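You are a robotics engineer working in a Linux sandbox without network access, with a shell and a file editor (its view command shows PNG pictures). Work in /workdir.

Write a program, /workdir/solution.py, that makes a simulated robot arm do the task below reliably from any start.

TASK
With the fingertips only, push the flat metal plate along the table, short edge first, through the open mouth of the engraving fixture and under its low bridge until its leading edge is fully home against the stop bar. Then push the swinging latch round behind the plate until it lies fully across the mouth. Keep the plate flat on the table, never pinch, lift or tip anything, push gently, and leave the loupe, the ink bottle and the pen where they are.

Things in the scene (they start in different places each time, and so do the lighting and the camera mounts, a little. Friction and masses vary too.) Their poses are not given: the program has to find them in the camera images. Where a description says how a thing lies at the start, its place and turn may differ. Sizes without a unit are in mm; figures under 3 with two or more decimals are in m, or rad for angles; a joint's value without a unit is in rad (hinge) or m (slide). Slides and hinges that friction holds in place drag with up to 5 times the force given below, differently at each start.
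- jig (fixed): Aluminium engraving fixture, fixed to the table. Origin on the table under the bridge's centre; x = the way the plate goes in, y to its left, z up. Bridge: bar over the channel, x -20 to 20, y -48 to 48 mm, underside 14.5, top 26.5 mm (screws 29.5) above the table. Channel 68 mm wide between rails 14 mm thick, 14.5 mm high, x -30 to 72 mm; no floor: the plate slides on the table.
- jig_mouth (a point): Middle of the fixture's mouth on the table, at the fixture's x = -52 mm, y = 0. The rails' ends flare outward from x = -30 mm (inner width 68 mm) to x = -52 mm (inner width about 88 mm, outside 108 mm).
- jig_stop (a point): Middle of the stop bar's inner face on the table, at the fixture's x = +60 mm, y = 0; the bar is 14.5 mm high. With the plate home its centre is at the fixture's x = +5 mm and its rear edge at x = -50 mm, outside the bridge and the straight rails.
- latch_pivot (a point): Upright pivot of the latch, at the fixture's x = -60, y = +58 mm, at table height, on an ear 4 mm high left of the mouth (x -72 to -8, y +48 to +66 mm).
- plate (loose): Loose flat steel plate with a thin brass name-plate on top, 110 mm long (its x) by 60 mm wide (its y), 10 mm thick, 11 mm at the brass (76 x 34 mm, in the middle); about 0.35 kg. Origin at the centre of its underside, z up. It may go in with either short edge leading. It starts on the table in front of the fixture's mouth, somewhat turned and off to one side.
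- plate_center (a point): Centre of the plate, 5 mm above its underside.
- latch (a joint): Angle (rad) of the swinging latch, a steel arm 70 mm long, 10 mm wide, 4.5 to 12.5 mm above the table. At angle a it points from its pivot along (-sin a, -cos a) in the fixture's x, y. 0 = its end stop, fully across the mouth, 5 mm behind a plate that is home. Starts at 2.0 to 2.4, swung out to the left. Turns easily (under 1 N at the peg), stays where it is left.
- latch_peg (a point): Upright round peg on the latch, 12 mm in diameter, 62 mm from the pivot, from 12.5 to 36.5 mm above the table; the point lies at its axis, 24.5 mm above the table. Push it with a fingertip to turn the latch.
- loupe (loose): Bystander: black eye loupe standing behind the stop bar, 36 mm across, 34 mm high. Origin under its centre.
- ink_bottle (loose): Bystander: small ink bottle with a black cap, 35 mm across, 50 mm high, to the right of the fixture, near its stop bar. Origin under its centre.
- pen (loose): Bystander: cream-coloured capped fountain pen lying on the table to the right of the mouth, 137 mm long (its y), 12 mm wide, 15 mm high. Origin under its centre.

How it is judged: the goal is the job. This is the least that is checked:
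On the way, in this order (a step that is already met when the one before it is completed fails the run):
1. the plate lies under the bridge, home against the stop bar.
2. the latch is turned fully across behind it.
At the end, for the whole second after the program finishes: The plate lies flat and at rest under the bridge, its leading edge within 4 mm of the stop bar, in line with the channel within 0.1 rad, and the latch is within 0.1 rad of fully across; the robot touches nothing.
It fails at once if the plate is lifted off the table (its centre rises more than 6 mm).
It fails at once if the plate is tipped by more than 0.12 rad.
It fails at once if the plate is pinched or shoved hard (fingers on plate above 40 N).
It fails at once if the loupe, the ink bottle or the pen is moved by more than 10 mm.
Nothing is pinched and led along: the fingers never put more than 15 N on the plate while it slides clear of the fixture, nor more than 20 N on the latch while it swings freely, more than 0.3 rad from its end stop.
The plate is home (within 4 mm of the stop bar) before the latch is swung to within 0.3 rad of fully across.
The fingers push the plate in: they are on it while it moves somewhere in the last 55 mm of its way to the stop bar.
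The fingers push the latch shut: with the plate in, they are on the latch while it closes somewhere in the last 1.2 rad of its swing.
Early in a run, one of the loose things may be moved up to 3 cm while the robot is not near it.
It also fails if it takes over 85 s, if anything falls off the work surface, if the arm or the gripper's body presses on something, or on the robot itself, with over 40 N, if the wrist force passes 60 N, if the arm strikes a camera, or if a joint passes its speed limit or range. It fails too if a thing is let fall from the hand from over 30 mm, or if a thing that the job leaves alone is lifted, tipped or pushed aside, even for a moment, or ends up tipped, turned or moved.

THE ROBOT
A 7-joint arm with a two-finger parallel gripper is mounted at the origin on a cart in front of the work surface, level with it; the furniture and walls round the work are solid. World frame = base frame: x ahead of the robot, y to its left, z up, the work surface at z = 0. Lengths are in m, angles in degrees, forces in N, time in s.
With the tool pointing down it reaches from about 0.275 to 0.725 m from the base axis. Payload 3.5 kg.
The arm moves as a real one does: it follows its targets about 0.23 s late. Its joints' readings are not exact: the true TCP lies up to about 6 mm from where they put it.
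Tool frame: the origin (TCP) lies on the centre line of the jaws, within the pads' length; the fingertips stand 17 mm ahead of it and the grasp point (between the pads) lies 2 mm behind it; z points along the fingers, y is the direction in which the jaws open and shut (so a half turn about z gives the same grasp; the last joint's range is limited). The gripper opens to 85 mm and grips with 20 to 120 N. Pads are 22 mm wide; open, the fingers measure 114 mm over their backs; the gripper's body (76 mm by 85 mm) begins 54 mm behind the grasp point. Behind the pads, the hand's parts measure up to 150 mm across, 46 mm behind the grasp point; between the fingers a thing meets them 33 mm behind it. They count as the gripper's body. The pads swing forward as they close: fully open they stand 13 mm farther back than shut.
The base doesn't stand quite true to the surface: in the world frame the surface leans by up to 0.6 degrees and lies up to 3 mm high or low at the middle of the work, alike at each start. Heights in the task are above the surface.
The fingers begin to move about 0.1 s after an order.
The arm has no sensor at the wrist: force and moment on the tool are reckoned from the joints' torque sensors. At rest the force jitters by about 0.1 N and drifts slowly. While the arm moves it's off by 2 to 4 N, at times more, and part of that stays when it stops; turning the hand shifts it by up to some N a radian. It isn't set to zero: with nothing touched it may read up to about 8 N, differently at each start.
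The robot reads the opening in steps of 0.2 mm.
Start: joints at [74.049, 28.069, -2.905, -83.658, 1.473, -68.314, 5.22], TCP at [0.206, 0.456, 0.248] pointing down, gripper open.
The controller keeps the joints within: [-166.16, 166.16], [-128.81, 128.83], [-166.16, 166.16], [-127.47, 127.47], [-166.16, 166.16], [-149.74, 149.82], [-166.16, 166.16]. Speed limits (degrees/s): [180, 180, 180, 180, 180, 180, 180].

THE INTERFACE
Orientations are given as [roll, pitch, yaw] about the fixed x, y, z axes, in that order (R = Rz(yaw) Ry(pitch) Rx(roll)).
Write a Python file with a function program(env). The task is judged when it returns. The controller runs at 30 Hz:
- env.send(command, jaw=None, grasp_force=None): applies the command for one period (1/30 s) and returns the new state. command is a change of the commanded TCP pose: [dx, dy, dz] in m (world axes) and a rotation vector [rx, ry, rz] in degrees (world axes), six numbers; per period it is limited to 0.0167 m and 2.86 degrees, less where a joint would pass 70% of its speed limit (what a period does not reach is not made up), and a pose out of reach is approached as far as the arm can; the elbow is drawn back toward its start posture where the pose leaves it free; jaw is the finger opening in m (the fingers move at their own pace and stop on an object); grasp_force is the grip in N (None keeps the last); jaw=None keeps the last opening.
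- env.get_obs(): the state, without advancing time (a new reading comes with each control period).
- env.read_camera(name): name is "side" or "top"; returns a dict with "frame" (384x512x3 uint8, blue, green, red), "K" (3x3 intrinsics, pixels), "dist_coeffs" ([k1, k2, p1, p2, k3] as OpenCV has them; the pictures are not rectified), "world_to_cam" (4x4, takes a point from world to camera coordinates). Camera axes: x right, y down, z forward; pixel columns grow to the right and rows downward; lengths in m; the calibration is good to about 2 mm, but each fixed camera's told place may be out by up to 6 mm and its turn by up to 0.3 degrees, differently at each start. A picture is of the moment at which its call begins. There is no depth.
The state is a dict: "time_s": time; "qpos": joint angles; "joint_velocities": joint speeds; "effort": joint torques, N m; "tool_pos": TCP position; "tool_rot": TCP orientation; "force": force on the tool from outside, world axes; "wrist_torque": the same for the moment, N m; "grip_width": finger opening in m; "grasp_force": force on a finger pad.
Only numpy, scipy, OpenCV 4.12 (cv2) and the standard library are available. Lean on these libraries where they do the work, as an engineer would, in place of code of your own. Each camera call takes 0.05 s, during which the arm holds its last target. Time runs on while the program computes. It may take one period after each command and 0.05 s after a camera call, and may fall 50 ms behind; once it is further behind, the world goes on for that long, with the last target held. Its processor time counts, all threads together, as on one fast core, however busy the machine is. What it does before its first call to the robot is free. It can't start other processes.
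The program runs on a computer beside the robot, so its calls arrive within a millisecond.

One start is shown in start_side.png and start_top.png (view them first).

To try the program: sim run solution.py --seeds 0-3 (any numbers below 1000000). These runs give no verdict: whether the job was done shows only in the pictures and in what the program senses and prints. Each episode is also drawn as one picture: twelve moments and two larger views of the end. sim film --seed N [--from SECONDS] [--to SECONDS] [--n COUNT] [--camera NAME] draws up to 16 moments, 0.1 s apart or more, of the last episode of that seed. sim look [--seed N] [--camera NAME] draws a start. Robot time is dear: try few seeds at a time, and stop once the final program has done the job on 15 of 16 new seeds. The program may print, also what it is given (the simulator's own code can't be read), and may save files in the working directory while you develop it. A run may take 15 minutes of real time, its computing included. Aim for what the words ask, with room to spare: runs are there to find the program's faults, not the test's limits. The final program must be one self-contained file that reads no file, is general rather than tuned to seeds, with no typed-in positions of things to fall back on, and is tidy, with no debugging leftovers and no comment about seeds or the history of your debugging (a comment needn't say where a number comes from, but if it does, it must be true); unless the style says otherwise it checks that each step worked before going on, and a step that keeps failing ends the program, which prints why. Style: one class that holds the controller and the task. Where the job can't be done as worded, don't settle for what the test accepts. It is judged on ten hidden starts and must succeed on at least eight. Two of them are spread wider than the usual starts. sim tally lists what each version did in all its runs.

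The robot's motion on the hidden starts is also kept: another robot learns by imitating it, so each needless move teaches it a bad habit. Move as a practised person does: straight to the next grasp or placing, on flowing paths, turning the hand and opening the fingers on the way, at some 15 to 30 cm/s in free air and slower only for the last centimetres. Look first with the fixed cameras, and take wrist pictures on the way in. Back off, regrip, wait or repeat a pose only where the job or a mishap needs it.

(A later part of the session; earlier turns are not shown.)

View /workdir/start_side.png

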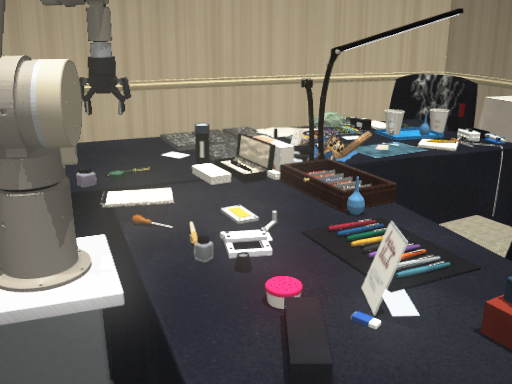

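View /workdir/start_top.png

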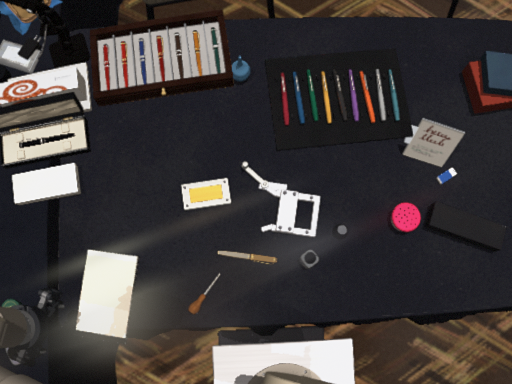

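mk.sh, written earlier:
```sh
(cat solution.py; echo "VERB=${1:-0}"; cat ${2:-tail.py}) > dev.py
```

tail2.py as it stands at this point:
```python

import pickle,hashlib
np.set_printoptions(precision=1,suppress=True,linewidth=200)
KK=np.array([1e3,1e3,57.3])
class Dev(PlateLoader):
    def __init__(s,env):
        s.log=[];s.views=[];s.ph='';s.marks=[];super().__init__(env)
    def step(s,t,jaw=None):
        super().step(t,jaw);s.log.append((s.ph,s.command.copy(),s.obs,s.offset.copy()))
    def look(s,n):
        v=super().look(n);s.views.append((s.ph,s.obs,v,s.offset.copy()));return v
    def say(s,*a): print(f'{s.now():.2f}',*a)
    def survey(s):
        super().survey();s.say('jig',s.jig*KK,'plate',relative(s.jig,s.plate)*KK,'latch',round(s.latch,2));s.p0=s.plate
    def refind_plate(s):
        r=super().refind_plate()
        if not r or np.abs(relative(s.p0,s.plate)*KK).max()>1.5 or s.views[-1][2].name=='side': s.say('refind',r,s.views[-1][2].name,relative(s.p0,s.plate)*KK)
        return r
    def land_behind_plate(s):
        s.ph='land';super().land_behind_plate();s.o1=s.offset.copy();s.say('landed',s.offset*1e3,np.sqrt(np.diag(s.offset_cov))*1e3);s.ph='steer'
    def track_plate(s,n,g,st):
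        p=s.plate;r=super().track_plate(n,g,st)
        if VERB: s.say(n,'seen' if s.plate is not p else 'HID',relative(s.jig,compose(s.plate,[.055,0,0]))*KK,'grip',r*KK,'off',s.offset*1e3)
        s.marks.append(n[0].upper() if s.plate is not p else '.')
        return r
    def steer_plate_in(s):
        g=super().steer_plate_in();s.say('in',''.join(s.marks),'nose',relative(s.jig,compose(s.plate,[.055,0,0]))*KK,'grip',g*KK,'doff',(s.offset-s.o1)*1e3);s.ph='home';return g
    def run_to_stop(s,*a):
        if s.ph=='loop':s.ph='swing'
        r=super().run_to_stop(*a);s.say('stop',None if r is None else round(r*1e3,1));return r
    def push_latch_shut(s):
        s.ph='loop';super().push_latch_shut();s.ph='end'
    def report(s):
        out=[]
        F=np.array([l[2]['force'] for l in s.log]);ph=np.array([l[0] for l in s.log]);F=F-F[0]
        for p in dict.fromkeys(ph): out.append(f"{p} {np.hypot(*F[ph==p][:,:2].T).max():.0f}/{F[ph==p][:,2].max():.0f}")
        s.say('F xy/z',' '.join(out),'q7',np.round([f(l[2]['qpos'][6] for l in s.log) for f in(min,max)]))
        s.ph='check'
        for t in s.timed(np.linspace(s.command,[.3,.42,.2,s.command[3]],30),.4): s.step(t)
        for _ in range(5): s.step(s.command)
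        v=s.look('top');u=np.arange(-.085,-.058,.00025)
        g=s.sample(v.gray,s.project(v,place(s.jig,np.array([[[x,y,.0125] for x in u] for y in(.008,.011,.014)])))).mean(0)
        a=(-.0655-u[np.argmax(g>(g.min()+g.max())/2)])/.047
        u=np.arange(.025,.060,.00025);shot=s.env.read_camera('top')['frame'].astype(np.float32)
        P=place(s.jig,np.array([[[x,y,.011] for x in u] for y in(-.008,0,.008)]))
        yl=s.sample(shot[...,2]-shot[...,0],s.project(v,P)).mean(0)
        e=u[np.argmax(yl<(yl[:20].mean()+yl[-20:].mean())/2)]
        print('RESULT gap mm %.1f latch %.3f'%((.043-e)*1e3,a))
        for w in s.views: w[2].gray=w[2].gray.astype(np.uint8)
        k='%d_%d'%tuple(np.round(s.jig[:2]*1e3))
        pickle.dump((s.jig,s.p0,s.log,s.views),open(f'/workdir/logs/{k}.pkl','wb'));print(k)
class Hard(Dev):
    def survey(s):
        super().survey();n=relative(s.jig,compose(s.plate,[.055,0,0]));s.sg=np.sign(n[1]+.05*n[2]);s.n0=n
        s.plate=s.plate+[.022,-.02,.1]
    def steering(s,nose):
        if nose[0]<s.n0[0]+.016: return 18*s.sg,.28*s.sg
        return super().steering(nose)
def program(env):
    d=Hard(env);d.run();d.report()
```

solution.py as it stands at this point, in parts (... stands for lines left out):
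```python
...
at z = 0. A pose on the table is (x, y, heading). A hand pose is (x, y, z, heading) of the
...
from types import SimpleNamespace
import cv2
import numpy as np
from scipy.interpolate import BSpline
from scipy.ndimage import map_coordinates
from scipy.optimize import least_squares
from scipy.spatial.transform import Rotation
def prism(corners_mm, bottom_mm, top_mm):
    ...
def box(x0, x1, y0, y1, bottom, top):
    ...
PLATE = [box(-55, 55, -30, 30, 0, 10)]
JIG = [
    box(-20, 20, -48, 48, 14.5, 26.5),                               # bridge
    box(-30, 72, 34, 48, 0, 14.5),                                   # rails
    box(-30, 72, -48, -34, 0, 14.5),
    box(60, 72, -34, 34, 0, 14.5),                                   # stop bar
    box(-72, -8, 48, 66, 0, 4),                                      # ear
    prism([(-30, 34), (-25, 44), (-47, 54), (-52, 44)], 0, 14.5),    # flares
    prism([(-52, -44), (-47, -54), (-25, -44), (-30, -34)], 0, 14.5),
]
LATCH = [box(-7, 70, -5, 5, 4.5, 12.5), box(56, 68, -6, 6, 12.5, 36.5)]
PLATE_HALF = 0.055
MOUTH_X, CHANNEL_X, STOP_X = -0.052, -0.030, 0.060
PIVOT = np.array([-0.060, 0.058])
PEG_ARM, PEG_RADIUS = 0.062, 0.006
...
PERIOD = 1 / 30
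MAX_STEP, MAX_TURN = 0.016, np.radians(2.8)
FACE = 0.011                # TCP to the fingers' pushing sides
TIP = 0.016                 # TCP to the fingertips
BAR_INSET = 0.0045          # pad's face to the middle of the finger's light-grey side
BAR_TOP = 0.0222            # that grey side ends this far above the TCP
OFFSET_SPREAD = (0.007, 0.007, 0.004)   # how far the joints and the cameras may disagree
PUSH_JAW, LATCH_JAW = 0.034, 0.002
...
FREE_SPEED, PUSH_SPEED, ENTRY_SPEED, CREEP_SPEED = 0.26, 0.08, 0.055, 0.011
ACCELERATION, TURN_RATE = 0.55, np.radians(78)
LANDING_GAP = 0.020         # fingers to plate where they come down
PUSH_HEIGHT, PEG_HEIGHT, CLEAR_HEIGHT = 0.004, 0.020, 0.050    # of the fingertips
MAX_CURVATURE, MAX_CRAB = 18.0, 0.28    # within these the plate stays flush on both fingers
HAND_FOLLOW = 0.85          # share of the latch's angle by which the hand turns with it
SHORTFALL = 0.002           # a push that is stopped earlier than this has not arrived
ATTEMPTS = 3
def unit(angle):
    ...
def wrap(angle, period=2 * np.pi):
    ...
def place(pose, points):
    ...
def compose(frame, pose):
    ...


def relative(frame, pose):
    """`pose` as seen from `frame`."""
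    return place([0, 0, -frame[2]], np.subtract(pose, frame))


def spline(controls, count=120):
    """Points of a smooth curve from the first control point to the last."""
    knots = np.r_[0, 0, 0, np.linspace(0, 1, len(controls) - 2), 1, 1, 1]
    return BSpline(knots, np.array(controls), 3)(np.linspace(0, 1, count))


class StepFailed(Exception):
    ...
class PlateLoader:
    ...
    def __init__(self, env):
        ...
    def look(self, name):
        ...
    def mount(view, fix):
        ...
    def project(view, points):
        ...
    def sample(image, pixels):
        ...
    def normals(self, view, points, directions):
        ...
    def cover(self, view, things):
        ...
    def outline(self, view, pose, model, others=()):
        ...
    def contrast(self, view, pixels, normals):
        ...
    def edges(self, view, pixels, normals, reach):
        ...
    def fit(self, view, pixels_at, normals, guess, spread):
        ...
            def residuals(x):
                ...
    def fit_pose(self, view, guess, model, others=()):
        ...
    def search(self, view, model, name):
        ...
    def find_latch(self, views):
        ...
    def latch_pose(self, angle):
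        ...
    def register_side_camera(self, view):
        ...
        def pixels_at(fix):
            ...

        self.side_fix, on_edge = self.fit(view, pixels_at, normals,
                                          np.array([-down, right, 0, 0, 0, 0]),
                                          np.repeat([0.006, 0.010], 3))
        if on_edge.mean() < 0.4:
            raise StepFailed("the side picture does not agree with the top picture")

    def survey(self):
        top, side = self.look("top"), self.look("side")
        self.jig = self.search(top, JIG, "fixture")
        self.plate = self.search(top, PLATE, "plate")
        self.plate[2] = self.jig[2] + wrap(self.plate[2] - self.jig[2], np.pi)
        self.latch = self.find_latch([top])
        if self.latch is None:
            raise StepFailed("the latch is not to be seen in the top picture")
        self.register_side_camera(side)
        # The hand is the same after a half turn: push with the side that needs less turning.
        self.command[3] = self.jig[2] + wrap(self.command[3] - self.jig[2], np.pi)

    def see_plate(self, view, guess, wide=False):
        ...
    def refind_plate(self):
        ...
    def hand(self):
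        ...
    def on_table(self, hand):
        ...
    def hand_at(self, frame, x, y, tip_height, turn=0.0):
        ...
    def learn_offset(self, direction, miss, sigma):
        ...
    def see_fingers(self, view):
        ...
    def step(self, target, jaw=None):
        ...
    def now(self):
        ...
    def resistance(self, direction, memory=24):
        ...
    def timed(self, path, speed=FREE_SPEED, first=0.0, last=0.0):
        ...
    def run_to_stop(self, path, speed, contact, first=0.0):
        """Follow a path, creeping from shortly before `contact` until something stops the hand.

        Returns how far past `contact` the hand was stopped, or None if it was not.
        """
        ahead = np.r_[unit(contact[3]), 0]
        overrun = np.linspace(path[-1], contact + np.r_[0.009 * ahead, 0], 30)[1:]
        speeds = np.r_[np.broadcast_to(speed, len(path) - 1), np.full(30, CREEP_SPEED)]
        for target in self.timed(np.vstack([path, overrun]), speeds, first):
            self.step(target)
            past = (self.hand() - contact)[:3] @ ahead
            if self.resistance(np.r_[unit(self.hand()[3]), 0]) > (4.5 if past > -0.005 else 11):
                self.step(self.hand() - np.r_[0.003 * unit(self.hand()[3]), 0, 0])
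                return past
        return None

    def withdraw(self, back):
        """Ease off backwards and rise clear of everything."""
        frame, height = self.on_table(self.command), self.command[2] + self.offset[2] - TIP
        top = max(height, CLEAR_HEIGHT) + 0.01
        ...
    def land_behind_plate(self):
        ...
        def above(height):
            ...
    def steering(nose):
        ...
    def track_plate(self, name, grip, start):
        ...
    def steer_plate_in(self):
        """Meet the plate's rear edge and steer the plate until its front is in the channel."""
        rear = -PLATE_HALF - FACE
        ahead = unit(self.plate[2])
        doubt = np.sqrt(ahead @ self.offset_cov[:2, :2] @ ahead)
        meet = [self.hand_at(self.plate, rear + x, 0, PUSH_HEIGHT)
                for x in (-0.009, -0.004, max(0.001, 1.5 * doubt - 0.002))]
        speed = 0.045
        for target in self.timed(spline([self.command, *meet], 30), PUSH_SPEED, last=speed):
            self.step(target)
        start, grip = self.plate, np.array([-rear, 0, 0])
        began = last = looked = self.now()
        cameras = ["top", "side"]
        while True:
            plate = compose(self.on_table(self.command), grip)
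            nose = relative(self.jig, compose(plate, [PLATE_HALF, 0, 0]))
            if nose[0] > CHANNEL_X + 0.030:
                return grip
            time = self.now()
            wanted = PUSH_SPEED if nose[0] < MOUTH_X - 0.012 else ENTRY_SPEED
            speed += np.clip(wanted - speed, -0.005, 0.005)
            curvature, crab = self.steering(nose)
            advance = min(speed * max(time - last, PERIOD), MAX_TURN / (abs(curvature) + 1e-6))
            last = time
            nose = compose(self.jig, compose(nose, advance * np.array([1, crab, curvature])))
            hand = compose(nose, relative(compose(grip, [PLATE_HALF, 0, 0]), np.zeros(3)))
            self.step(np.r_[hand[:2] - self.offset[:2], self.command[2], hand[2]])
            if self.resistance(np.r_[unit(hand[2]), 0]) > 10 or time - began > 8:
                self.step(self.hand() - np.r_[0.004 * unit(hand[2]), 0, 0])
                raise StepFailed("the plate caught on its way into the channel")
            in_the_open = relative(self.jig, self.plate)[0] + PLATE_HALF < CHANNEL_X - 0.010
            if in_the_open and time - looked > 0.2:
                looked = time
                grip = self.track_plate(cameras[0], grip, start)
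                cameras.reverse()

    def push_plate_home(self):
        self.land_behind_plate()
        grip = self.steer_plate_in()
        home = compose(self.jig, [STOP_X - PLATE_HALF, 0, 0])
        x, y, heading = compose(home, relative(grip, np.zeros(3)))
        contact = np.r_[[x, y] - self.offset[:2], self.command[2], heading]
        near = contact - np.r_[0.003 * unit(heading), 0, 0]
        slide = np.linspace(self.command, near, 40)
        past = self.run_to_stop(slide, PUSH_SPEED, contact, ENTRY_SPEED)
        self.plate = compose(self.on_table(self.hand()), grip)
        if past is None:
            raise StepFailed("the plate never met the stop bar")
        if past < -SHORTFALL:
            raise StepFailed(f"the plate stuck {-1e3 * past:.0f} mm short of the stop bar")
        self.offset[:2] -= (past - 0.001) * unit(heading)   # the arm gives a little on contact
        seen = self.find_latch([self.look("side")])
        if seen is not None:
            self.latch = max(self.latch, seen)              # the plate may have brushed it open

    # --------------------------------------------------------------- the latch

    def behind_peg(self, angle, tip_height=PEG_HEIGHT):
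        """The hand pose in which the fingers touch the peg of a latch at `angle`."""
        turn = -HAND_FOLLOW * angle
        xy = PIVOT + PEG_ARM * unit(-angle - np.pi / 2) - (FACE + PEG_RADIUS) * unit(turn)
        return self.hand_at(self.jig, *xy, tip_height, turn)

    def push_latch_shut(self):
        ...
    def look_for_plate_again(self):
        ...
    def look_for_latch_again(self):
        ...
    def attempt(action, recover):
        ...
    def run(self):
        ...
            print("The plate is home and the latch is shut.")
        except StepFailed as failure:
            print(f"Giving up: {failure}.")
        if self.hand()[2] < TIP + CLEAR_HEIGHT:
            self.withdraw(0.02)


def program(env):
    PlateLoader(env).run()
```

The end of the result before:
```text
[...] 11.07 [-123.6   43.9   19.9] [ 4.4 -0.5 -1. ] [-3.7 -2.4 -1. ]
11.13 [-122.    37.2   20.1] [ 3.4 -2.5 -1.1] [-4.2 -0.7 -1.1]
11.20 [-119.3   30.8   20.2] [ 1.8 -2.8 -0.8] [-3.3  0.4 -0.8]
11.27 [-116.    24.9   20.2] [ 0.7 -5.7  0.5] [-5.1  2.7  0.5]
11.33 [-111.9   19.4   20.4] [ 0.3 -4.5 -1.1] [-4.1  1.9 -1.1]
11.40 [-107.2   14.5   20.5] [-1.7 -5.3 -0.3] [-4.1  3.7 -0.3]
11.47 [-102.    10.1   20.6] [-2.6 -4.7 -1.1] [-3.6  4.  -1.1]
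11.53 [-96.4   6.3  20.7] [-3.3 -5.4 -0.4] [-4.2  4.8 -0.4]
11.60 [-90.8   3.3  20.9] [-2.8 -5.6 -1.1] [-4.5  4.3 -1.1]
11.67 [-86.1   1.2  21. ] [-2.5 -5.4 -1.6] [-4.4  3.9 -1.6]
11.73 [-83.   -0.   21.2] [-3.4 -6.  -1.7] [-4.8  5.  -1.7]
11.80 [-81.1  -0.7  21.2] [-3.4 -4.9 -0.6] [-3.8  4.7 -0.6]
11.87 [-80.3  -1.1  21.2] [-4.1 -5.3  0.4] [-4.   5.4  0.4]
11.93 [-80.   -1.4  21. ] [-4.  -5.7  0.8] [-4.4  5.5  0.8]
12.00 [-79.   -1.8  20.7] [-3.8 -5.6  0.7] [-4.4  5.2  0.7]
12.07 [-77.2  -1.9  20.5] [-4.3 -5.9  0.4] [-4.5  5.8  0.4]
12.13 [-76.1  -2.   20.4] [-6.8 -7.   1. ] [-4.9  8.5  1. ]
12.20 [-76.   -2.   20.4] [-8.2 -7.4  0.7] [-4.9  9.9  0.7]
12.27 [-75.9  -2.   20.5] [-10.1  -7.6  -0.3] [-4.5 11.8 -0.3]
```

```bash
cd /workdir; python3 - <<'E'
s=open('solution.py').read()
def rep(a,b):
    global s
    assert a in s,a
    s=s.replace(a,b)
rep('''        for target in self.timed(np.vstack([path, overrun]), speeds, first):
            self.step(target)
            past = (self.hand() - contact)[:3] @ ahead
            if self.resistance(np.r_[unit(self.hand()[3]), 0]) > (4.5 if past > -0.005 else 11):
                self.step(self.hand() - np.r_[0.003 * unit(self.hand()[3]), 0, 0])
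                return past
''','''        crept = 0
        for target in self.timed(np.vstack([path, overrun]), speeds, first):
            self.step(target)
            hand = self.hand()
            past = (hand - contact)[:3] @ ahead
            crept += past > -0.005
            # Turning the hand shifts the force reading, so the creep gets its own baseline.
            limit, memory = (4.5, 6 + crept) if crept else (12, 24)
            if self.resistance(np.r_[unit(hand[3]), 0], memory) > limit:
                self.step(hand - np.r_[0.003 * unit(hand[3]), 0, 0])
                return past
''')
open('solution.py','w').write(s)
t=open('tail.py').read()
t=t.replace("def program(env):\n    d=Dev(env)","""class Hard(Dev):
    n=0
    def behind_peg(s,a,h=PEG_HEIGHT):
        p=super().behind_peg(a,h)
        if s.n==0: p[2]+=.025*np.clip((1.3-a)/.4,0,1)
        return p
    def look_for_latch_again(s):
        s.n=1;super().look_for_latch_again();s.say('latch',s.latch)
    def find_latch(s,v):
        r=super().find_latch(v);s.say('find_latch',r);return r
def program(env):
    d=Hard(env)""")
open('tail2.py','w').write(t)
E
sh mk.sh 0 tail2.py; sim run dev.py --seeds 30 | grep -v -E "printed:"; grep -n "def behind_peg" -A6 solution.py
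```

```text
seed 30: ran (20.65 s, 0.27 s of it while the program computed)
  peaks (forces smoothed over 0.04 s; joint_speed as a share of its limit): {'wrist_N': 13.97, 'joint_speed': 0.44}
    0.37 find_latch 2.168684686822124
    0.37 jig [468.7 -27.8 -93.5] plate [-197.9   13.3  -13.4] latch 2.17
    3.65 landed [-9.3  1.7 -0.6] [1.1 2.5 0.3]
    6.13 in TSTSTST.T nose [-12.8   1.4   0.6] grip [66.   0.2  0.7] doff [-1.2 -3.6  0.4]
    7.60 stop 1.0
    7.65 find_latch 2.1365910164550086
    12.28 stop None
    Trying again: the latch never met its end stop.
    13.48 find_latch 1.167049226556089
    13.48 latch 1.167049226556089
    16.42 stop 0.9
    The plate is home and the latch is shut.
    17.32 F xy/z land 5/9 steer 6/12 home 10/1 loop 12/2 swing 10/1 end 11/0 q7 [-78.  26.]
    RESULT gap mm 1.0 latch -0.011
    469_-28
seed 30 drawn, picture: /workdir/pics/film_26_30.png
1 run
574:    def behind_peg(self, angle, tip_height=PEG_HEIGHT):
575-        """The hand pose in which the fingers touch the peg of a latch at `angle`."""
576-        turn = -HAND_FOLLOW * angle
577-        xy = PIVOT + PEG_ARM * unit(-angle - np.pi / 2) - (FACE + PEG_RADIUS) * unit(turn)
578-        return self.hand_at(self.jig, *xy, tip_height, turn)
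579-
580-    def push_latch_shut(self):
```

```bash
cd /workdir; python3 - <<'E'
s=open('solution.py').read()
a='''            in_the_open = relative(self.jig, self.plate)[0] + PLATE_HALF < CHANNEL_X - 0.010
            if in_the_open and time - looked > 0.2:
'''
assert a in s
s=s.replace(a,'''            if nose[0] < CHANNEL_X and time - looked > 0.2:
''')
a='''            nose = compose(self.jig, compose(nose, advance * np.array([1, crab, curvature])))
            hand = compose(nose, relative(compose(grip, [PLATE_HALF, 0, 0]), np.zeros(3)))
'''
assert a in s
s=s.replace(a,'''            goal = compose(self.jig, compose(nose, advance * np.array([1, crab, curvature])))
            hand = compose(goal, inverse(compose(grip, [PLATE_HALF, 0, 0])))
''')
s=s.replace("compose(home, relative(grip, np.zeros(3)))","compose(home, inverse(grip))")
s=s.replace('''def spline(''','''def inverse(pose):
    return relative(pose, np.zeros(3))


def spline(''')
s=s.replace('''        """Meet the plate's rear edge and steer the plate until its front is in the channel."""
''','''        """Meet the plate's rear edge and steer the plate until its front is in the channel.

        Returns the "grip": the plate's pose relative to the hand that pushes it.
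        """
''')
s=s.replace('''    def push_plate_home(self):
''','''    def push_plate_home(self):
        """Push the plate in until the stop bar is felt where the pictures put it."""
''')
s=s.replace('''    def survey(self):
''','''    def survey(self):
        """Find the fixture, the plate and the latch before the arm moves."""
''')
open('solution.py','w').write(s)
E
wc -l solution.py; awk 'length>101' solution.py; sed -n '370,650p' solution.py; sim run solution.py --seeds 100-107 | grep -v "printed:"
```

```text
649 solution.py
        match = cv2.matchTemplate(patch, bars, cv2.TM_CCOEFF_NORMED,
                                  mask=(off_bar < 0.007).astype(np.float32))
        _, score, _, (column, row) = cv2.minMaxLoc(np.nan_to_num(match, posinf=0))
        if score < 0.75:
            return
        seen = mark + cell * (column - 44) * left + [0, 0, cell * (row - 24)]
        slopes = (self.project(view, mark + 1e-3 * np.eye(3)) - self.project(view, mark)).T / 1e-3
        before = self.offset.copy()
        misses = self.project(view, seen) - self.project(view, mark)
        for slope, miss in zip(slopes, misses):
            self.learn_offset(slope, miss - slope @ (self.offset - before), 0.3 + 2 * (1 - score))

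    # ----------------------------------------------------------------- motion

    def step(self, target, jaw=None):
        """Command one period's motion toward a hand pose."""
        change = target - self.command
        change /= max(1, np.linalg.norm(change[:3]) / MAX_STEP, abs(change[3]) / MAX_TURN)
        self.command = self.command + change
        self.obs = self.env.send([*change[:3], 0, 0, np.degrees(change[3])], jaw, 20)
        self.forces.append(self.obs["force"])

    def now(self):
        return self.env.get_obs()["time_s"]

    def resistance(self, direction, memory=24):
        """How far the force against a motion along `direction` exceeds its recent level."""
        return (np.median(self.forces[-memory:], axis=0) - self.forces[-1]) @ direction

    def timed(self, path, speed=FREE_SPEED, first=0.0, last=0.0):
        """Yield a path's hand pose for each coming period, within the speed limits."""
        moves = np.diff(path, axis=0)
        lengths = np.linalg.norm(moves[:, :3], axis=1) + 1e-9
        turning = TURN_RATE * lengths / (np.abs(moves[:, 3]) + 1e-12)
        speeds = np.minimum(speed, np.r_[first, turning[:-1], last])
        distance = 2 * ACCELERATION * np.r_[0, np.cumsum(lengths)]
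        reachable = speeds ** 2 + np.abs(distance[:, None] - distance)
        speeds = np.sqrt(reachable.min(axis=1))
        times = self.now() + np.r_[0, np.cumsum(2 * lengths / (speeds[1:] + speeds[:-1]))]
        while (time := self.now()) < times[-1]:
            yield np.array([np.interp(time + PERIOD, times, axis) for axis in path.T])

    def run_to_stop(self, path, speed, contact, first=0.0):
        """Follow a path, creeping from shortly before `contact` until something stops the hand.

        Returns how far past `contact` the hand was stopped, or None if it was not.
        """
        ahead = np.r_[unit(contact[3]), 0]
        overrun = np.linspace(path[-1], contact + np.r_[0.009 * ahead, 0], 30)[1:]
        speeds = np.r_[np.broadcast_to(speed, len(path) - 1), np.full(30, CREEP_SPEED)]
        crept = 0
        for target in self.timed(np.vstack([path, overrun]), speeds, first):
            self.step(target)
            hand = self.hand()
            past = (hand - contact)[:3] @ ahead
            crept += past > -0.005
            # Turning the hand shifts the force reading, so the creep gets its own baseline.
            limit, memory = (4.5, 6 + crept) if crept else (12, 24)
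            if self.resistance(np.r_[unit(hand[3]), 0], memory) > limit:
                self.step(hand - np.r_[0.003 * unit(hand[3]), 0, 0])
                return past
        return None

    def withdraw(self, back):
        """Ease off backwards and rise clear of everything."""
        frame, height = self.on_table(self.command), self.command[2] + self.offset[2] - TIP
        top = max(height, CLEAR_HEIGHT) + 0.01
        controls = [(0, height), (-0.008, height), (-0.012, top), (-back, top + 0.01)]
        for target in self.timed(spline([self.hand_at(frame, x, 0, z) for x, z in controls])):
            self.step(target)
        for _ in range(8):
            self.step(self.command)

    # --------------------------------------------------------------- the plate

    def land_behind_plate(self):
        """Come down behind the plate, watching it on the way, and feel for the table."""
        def above(height):
            return self.hand_at(self.plate, -PLATE_HALF - FACE - LANDING_GAP, 0, height)

        goal = above(0)
        slow = 0.002 + 1.5 * np.sqrt(self.offset_cov[2, 2])
        cruise = self.command + [0.45, 0.45, 0.2, 0.6] * (above(0.10) - self.command)
        swoop = spline([self.command, cruise, above(0.10), above(slow)])
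        probe = np.linspace(above(slow), above(-0.012), 20)[1:]
        speeds = np.r_[np.full(len(swoop) - 1, FREE_SPEED), np.full(20, CREEP_SPEED)]
        look_heights, drift = [0.13, 0.055], np.zeros(4)
        fingers_seen = False
        for target in self.timed(np.vstack([swoop, probe]), speeds):
            drift += 0.2 * ((above(0) - goal) * [1, 1, 0, 1] - drift)
            self.step(target + drift, PUSH_JAW)
            height = self.hand()[2] - goal[2]
            if height < 0.018 and self.resistance([0, 0, -1], memory=9) > 3.5:
                break
            if look_heights and height < look_heights[0]:
                look_heights.pop(0)
                self.refind_plate()
            elif height < 0.022 and not fingers_seen:
                fingers_seen = True
                self.see_fingers(self.look("side"))
        else:
            raise StepFailed("the fingertips did not find the table")
        touch = self.hand()[2]
        self.step(np.r_[self.command[:2], touch + PUSH_HEIGHT, self.command[3]])
        if touch - goal[2] > slow + 0.001:
            raise StepFailed("the fingertips came down on something")
        self.learn_offset(np.array([0, 0, 1]), TIP - touch - self.offset[2], 0.0003)
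        self.see_fingers(self.look("side"))
        if not self.refind_plate():
            raise StepFailed("the plate is hidden from both cameras")
        ahead, beside, _ = relative(self.on_table(self.hand()), self.plate)
        gap = ahead - PLATE_HALF - FACE
        if gap < 0.002 or abs(beside) > max(gap, 0.010):
            raise StepFailed("the plate is no longer just ahead of the fingers")

    @staticmethod
    def steering(nose):
        """Curvature and crab that bring the plate's leading edge onto the channel's line.

        They start the least-effort manoeuvre that ends in line at the mouth.
        """
        x, y, heading = nose
        run = max(MOUTH_X - x, 0.035)
        effects = np.array([[run ** 3 / 3, run ** 2 / 2], [run ** 2 / 2, run]])
        gramian = MAX_CURVATURE ** 2 * effects + 2 * MAX_CRAB ** 2 * np.diag([run, 0])
        shift, turn = -np.linalg.solve(gramian, [y + np.tan(heading) * run, heading])
        return (MAX_CURVATURE * np.clip(MAX_CURVATURE * (shift * run + turn), -1, 1),
                MAX_CRAB * np.clip(2 * MAX_CRAB * shift, -1, 1))

    def track_plate(self, name, grip, start):
        """Look at the pushed plate; returns its pose relative to the hand."""
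        view = self.look(name)
        if name == "side":
            self.offset_cov += np.diag([0.0005, 0.0005, 0.0002]) ** 2
            self.see_fingers(view)
        expected = compose(self.on_table(view.hand), grip)
        travel = relative(start, expected)[0]
        pose = self.see_plate(view, expected if travel > 0 else start)
        if pose is None:
            return grip
        self.plate = pose
        if relative(start, pose)[0] < 0.003:
            if travel > 0.015:
                raise StepFailed("the plate does not move with the fingers")
            return grip
        self.learn_offset(np.r_[unit(view.hand[3]), 0], relative(expected, pose)[0],
                          0.001 if name == "top" else 0.003)
        seen = relative(self.on_table(view.hand), pose)
        if abs(seen[1]) > 0.016 or abs(seen[2]) > 0.3:
            raise StepFailed("the plate slipped off the fingers")
        return grip + [0, 0.6, 0.6] * (seen - grip)

    def steer_plate_in(self):
        """Meet the plate's rear edge and steer the plate until its front is in the channel.

        Returns the "grip": the plate's pose relative to the hand that pushes it.
        """
        rear = -PLATE_HALF - FACE
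        ahead = unit(self.plate[2])
        doubt = np.sqrt(ahead @ self.offset_cov[:2, :2] @ ahead)
        meet = [self.hand_at(self.plate, rear + x, 0, PUSH_HEIGHT)
                for x in (-0.009, -0.004, max(0.001, 1.5 * doubt - 0.002))]
        speed = 0.045
        for target in self.timed(spline([self.command, *meet], 30), PUSH_SPEED, last=speed):
            self.step(target)
        start, grip = self.plate, np.array([-rear, 0, 0])
        began = last = looked = self.now()
        cameras = ["top", "side"]
        while True:
            plate = compose(self.on_table(self.command), grip)
            nose = relative(self.jig, compose(plate, [PLATE_HALF, 0, 0]))
            if nose[0] > CHANNEL_X + 0.030:
                return grip
            time = self.now()
            wanted = PUSH_SPEED if nose[0] < MOUTH_X - 0.012 else ENTRY_SPEED
            speed += np.clip(wanted - speed, -0.005, 0.005)
            curvature, crab = self.steering(nose)
            advance = min(speed * max(time - last, PERIOD), MAX_TURN / (abs(curvature) + 1e-6))
            last = time
            goal = compose(self.jig, compose(nose, advance * np.array([1, crab, curvature])))
            hand = compose(goal, inverse(compose(grip, [PLATE_HALF, 0, 0])))
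            self.step(np.r_[hand[:2] - self.offset[:2], self.command[2], hand[2]])
            if self.resistance(np.r_[unit(hand[2]), 0]) > 10 or time - began > 8:
                self.step(self.hand() - np.r_[0.004 * unit(hand[2]), 0, 0])
                raise StepFailed("the plate caught on its way into the channel")
            if nose[0] < CHANNEL_X and time - looked > 0.2:
                looked = time
                grip = self.track_plate(cameras[0], grip, start)
                cameras.reverse()

    def push_plate_home(self):
        """Push the plate in until the stop bar is felt where the pictures put it."""
        self.land_behind_plate()
        grip = self.steer_plate_in()
        home = compose(self.jig, [STOP_X - PLATE_HALF, 0, 0])
        x, y, heading = compose(home, inverse(grip))
        contact = np.r_[[x, y] - self.offset[:2], self.command[2], heading]
        near = contact - np.r_[0.003 * unit(heading), 0, 0]
        slide = np.linspace(self.command, near, 40)
        past = self.run_to_stop(slide, PUSH_SPEED, contact, ENTRY_SPEED)
        self.plate = compose(self.on_table(self.hand()), grip)
        if past is None:
            raise StepFailed("the plate never met the stop bar")
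        if past < -SHORTFALL:
            raise StepFailed(f"the plate stuck {-1e3 * past:.0f} mm short of the stop bar")
        self.offset[:2] -= (past - 0.001) * unit(heading)   # the arm gives a little on contact
        seen = self.find_latch([self.look("side")])
        if seen is not None:
            self.latch = max(self.latch, seen)              # the plate may have brushed it open

    # --------------------------------------------------------------- the latch

    def behind_peg(self, angle, tip_height=PEG_HEIGHT):
        """The hand pose in which the fingers touch the peg of a latch at `angle`."""
        turn = -HAND_FOLLOW * angle
        xy = PIVOT + PEG_ARM * unit(-angle - np.pi / 2) - (FACE + PEG_RADIUS) * unit(turn)
        return self.hand_at(self.jig, *xy, tip_height, turn)

    def push_latch_shut(self):
        """Leave the plate, loop over the pivot to the peg's far side and sweep it round."""
        start = self.latch + 0.17
        swing = np.array([self.behind_peg(angle) for angle in np.linspace(start, 0.05, 80)])
        heading = swing[0, 3]
        off = self.command - np.r_[0.010 * unit(self.command[3]), 0, 0]
        lift = np.r_[off[:2], max(off[2], self.behind_peg(0, 0.040)[2]), off[3]]
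        over = self.hand_at(self.jig, *PIVOT, 0.040)
        turn_in = self.behind_peg(start + 0.45, 0.030)
        lead_in = self.behind_peg(start + 0.15)
        over[3] = (off[3] + heading) / 2
        turn_in[3] = lead_in[3] = heading
        loop = spline([self.command, off, lift, over, turn_in, lead_in, swing[0]])
        began = self.now()
        for target in self.timed(loop, last=ENTRY_SPEED):
            self.step(target, LATCH_JAW if self.now() - began > 0.3 else None)
            if np.linalg.norm(self.forces[-1] - np.median(self.forces[-24:], axis=0)) > 18:
                raise StepFailed("the hand met something on its way to the latch")
        past = self.run_to_stop(swing, FREE_SPEED, self.behind_peg(0), ENTRY_SPEED)
        if past is None:
            raise StepFailed("the latch never met its end stop")
        if past < -SHORTFALL:
            raise StepFailed(f"the latch stuck {-1e3 * past:.0f} mm short of its end stop")

    # ---------------------------------------------------------------- the task

    def look_for_plate_again(self):
        self.withdraw(0.05)
        self.offset_cov = np.diag(OFFSET_SPREAD) ** 2
        self.refind_plate()

    def look_for_latch_again(self):
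        self.withdraw(0.09)
        self.latch = self.find_latch([self.look("top"), self.look("side")])
        if self.latch is None:
            raise StepFailed("the latch is hidden from both cameras")

    @staticmethod
    def attempt(action, recover):
        for tries_left in reversed(range(ATTEMPTS)):
            try:
                return action()
            except StepFailed as failure:
                if not tries_left:
                    raise
                print(f"Trying again: {failure}.")
                recover()

    def run(self):
        try:
            self.attempt(self.survey, lambda: self.step(self.command))
            self.attempt(self.push_plate_home, self.look_for_plate_again)
            self.attempt(self.push_latch_shut, self.look_for_latch_again)
            print("The plate is home and the latch is shut.")
        except StepFailed as failure:
            print(f"Giving up: {failure}.")
        if self.hand()[2] < TIP + CLEAR_HEIGHT:
            self.withdraw(0.02)


def program(env):
    PlateLoader(env).run()
seed 100: ran (14.1 s, 0.28 s of it while the program computed)
  peaks (forces smoothed over 0.04 s; joint_speed as a share of its limit): {'wrist_N': 11.99, 'joint_speed': 0.43}
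    The plate is home and the latch is shut.
seed 101: ran (14.42 s, 0.29 s of it while the program computed)
  peaks (forces smoothed over 0.04 s; joint_speed as a share of its limit): {'wrist_N': 13.32, 'joint_speed': 0.43}
    The plate is home and the latch is shut.
seed 102: ran (14.44 s, 0.29 s of it while the program computed)
  peaks (forces smoothed over 0.04 s; joint_speed as a share of its limit): {'wrist_N': 13.8, 'joint_speed': 0.43}
    The plate is home and the latch is shut.
seed 103: ran (14.27 s, 0.28 s of it while the program computed)
  peaks (forces smoothed over 0.04 s; joint_speed as a share of its limit): {'wrist_N': 20.55, 'joint_speed': 0.45}
    The plate is home and the latch is shut.
seed 104: ran (14.42 s, 0.29 s of it while the program computed)
  peaks (forces smoothed over 0.04 s; joint_speed as a share of its limit): {'wrist_N': 15.02, 'joint_speed': 0.43}
    The plate is home and the latch is shut.
seed 105: ran (14.29 s, 0.29 s of it while the program computed)
  peaks (forces smoothed over 0.04 s; joint_speed as a share of its limit): {'wrist_N': 14.0, 'joint_speed': 0.44}
    The plate is home and the latch is shut.
seed 106: ran (14.21 s, 0.29 s of it while the program computed)
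  peaks (forces smoothed over 0.04 s; joint_speed as a share of its limit): {'wrist_N': 13.98, 'joint_speed': 0.45}
    The plate is home and the latch is shut.
seed 107: ran (13.99 s, 0.28 s of it while the program computed)
  peaks (forces smoothed over 0.04 s; joint_speed as a share of its limit): {'wrist_N': 13.98, 'joint_speed': 0.45}
    The plate is home and the latch is shut.
seed 100 drawn, picture: /workdir/pics/film_34_100.png
seed 101 drawn, picture: /workdir/pics/film_34_101.png
seed 102 drawn, picture: /workdir/pics/film_34_102.png
seed 103 drawn, picture: /workdir/pics/film_34_103.png
seed 104 drawn, picture: /workdir/pics/film_34_104.png
seed 105 drawn, picture: /workdir/pics/film_34_105.png
seed 106 drawn, picture: /workdir/pics/film_34_106.png
seed 107 drawn, picture: /workdir/pics/film_34_107.png
8 run
```

```bash
cd /workdir; cat > e.py <<'E'
import cv2,sys,glob,numpy as np
o=[]
for k in range(int(sys.argv[1]),int(sys.argv[2])+1):
    im=cv2.imread(sorted(glob.glob(f'pics/film_*_{k}.png'))[-1])
    a=cv2.resize(im[820:990,250:460],(420,340),interpolation=cv2.INTER_CUBIC);b=cv2.resize(im[870:985,830:985],(458,340),interpolation=cv2.INTER_CUBIC)
    t=(255*(np.hstack([a,b])/255)**.65).astype(np.uint8);cv2.putText(t,str(k),(5,25),0,.8,(0,255,255),2);o.append(t)
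cv2.imwrite('m.png',np.vstack([np.hstack(o[i:i+2]) for i in range(0,len(o),2)]))
E
python3 e.py 100 107
```

View /workdir/m.png

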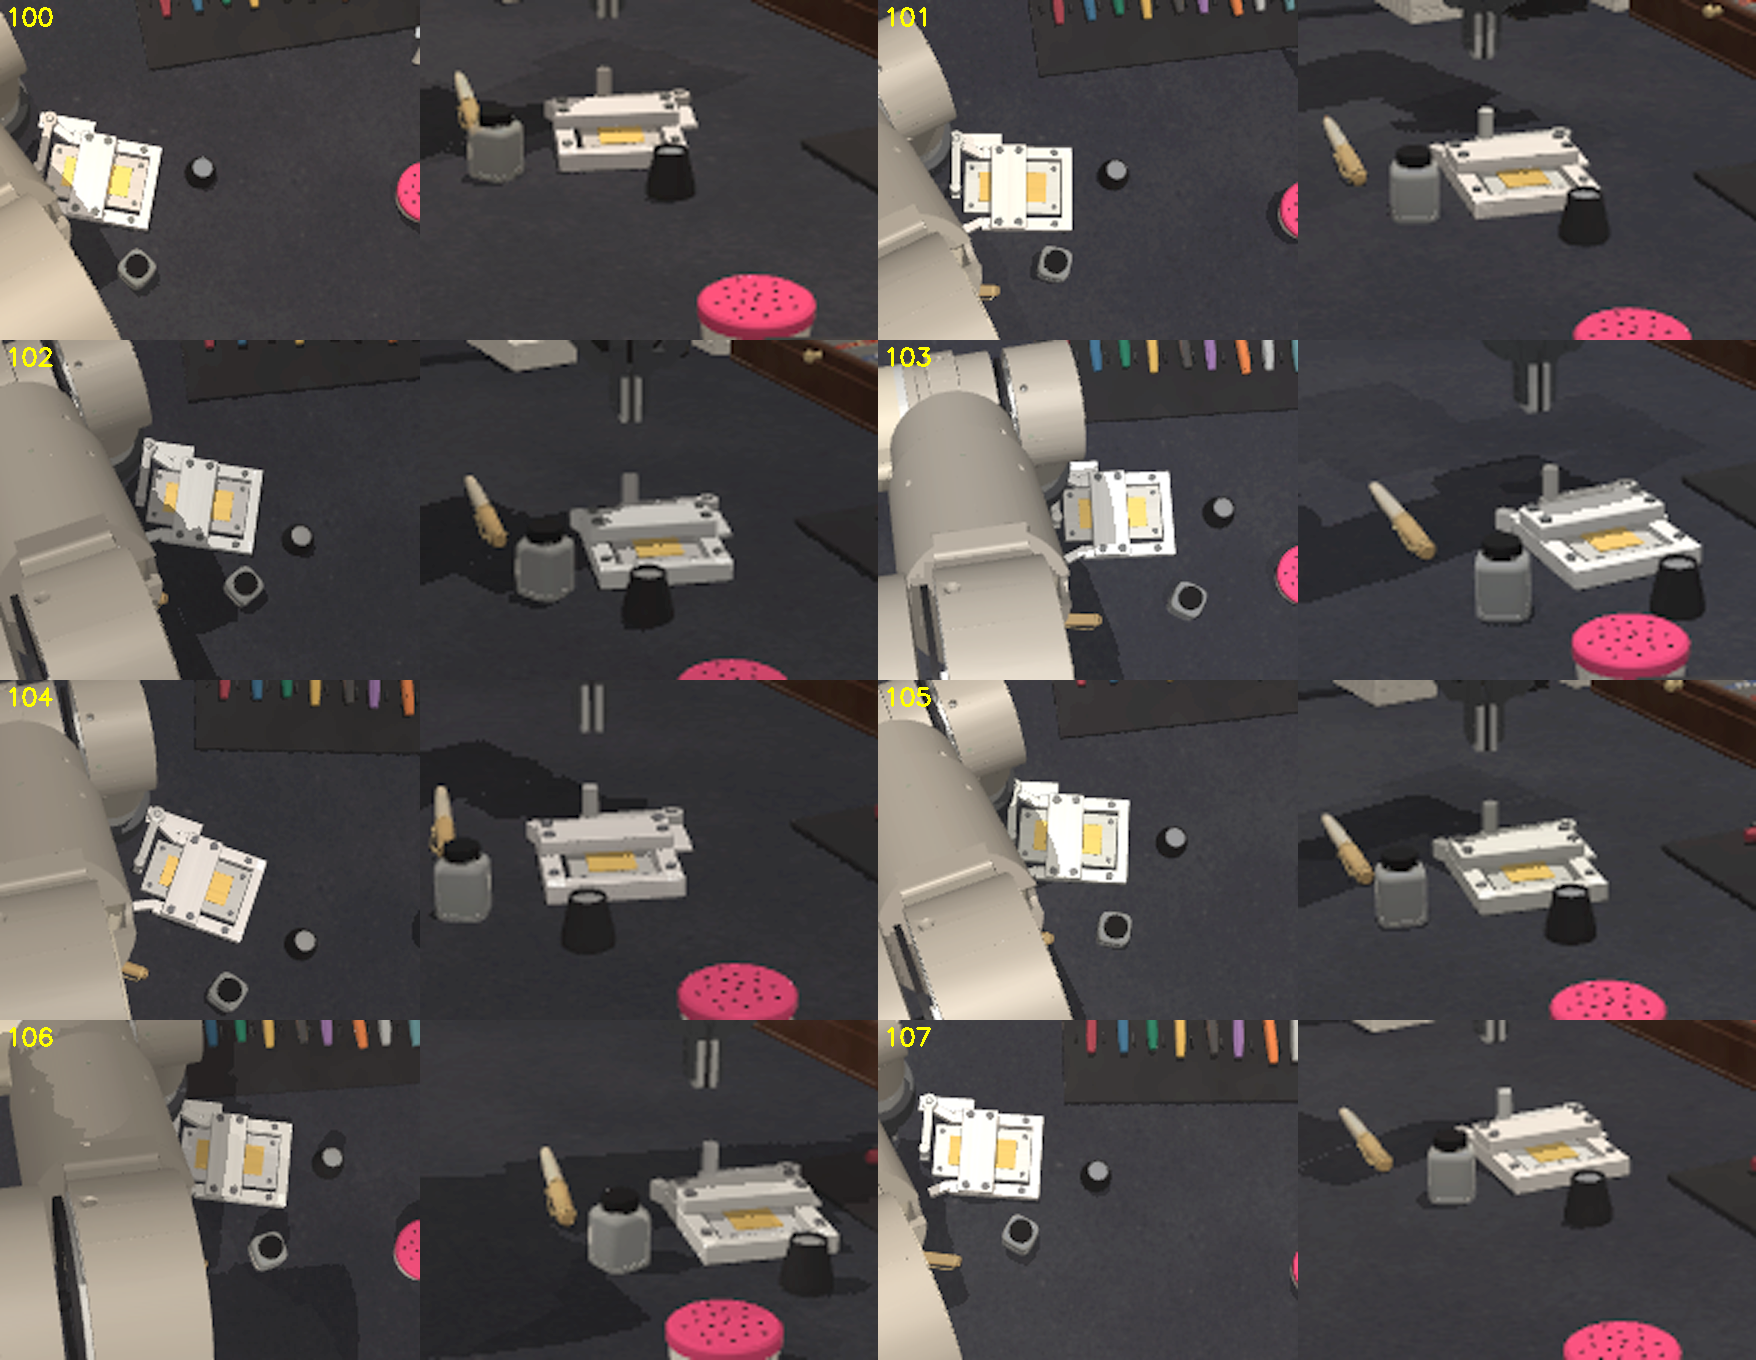

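```bash
cd /workdir; sim run solution.py --seeds 108-115 | grep -v -E "printed:|drawn"; python3 e.py 108 115; sim tally solution.py
```

View /workdir/m.png

```text
seed 108: ran (14.43 s, 0.3 s of it while the program computed)
  peaks (forces smoothed over 0.04 s; joint_speed as a share of its limit): {'wrist_N': 10.41, 'joint_speed': 0.45}
    The plate is home and the latch is shut.
seed 109: ran (14.07 s, 0.32 s of it while the program computed)
  peaks (forces smoothed over 0.04 s; joint_speed as a share of its limit): {'wrist_N': 18.61, 'joint_speed': 0.44}
    The plate is home and the latch is shut.
seed 110: ran (14.22 s, 0.29 s of it while the program computed)
  peaks (forces smoothed over 0.04 s; joint_speed as a share of its limit): {'wrist_N': 13.5, 'joint_speed': 0.45}
    The plate is home and the latch is shut.
seed 111: ran (13.76 s, 0.31 s of it while the program computed)
  peaks (forces smoothed over 0.04 s; joint_speed as a share of its limit): {'wrist_N': 14.83, 'joint_speed': 0.44}
    The plate is home and the latch is shut.
seed 112: ran (14.5 s, 0.27 s of it while the program computed)
  peaks (forces smoothed over 0.04 s; joint_speed as a share of its limit): {'wrist_N': 11.34, 'joint_speed': 0.43}
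    The plate is home and the latch is shut.
seed 113: ran (14.13 s, 0.3 s of it while the program computed)
  peaks (forces smoothed over 0.04 s; joint_speed as a share of its limit): {'wrist_N': 14.66, 'joint_speed': 0.44}
    The plate is home and the latch is shut.
seed 114: ran (14.28 s, 0.3 s of it while the program computed)
  peaks (forces smoothed over 0.04 s; joint_speed as a share of its limit): {'wrist_N': 19.86, 'joint_speed': 0.45}
    The plate is home and the latch is shut.
seed 115: ran (14.1 s, 0.28 s of it while the program computed)
  peaks (forces smoothed over 0.04 s; joint_speed as a share of its limit): {'wrist_N': 16.61, 'joint_speed': 0.44}
    The plate is home and the latch is shut.
8 run
version 1, grab.py: 14 runs, on seeds 0-13; peak wrist force 0 N, highest fall 0 mm, largest shift of a thing to be left alone 0 mm
version 2, ex.py: 1 runs, on seeds 3; peak wrist force 28 N, highest fall 0 mm, largest shift of a thing to be left alone 0 mm
version 3, dev.py: 2 runs, on seeds 8-9; peak wrist force 19 N, highest fall 0 mm, largest shift of a thing to be left alone 0 mm
version 4, dev.py: 6 runs, on seeds 20-25; peak wrist force 17 N, highest fall 0 mm, largest shift of a thing to be left alone 0 mm
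version 5, dev.py: 2 runs, on seeds 22,24; peak wrist force 18 N, highest fall 0 mm, largest shift of a thing to be left alone 0 mm
version 6, dev.py: 1 runs, on seeds 30; peak wrist force 14 N, highest fall 0 mm, largest shift of a thing to be left alone 0 mm
version 7, solution.py as it stands: 16 runs, on seeds 100-115; peak wrist force 21 N, highest fall 0 mm, largest shift of a thing to be left alone 0 mm
```

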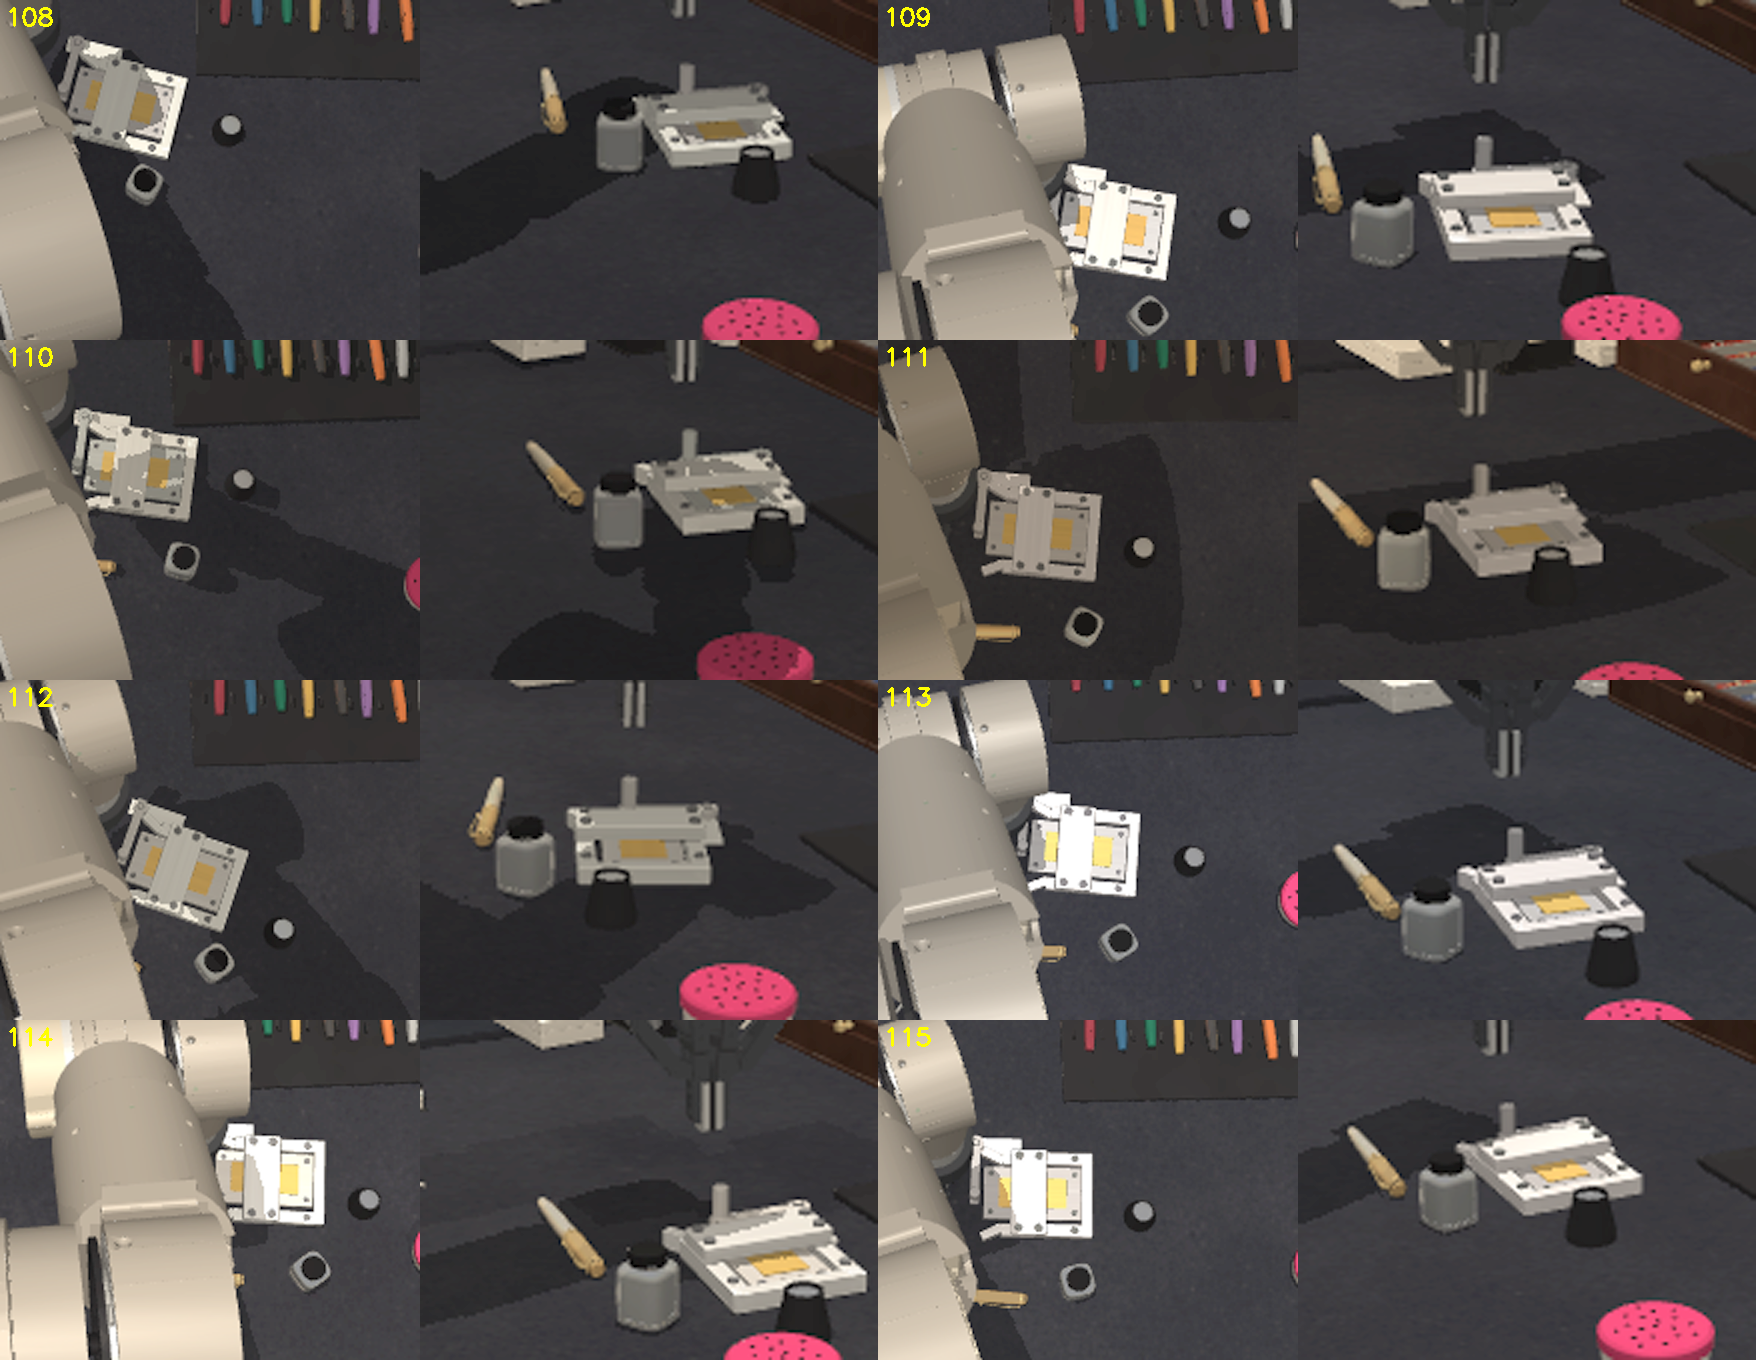

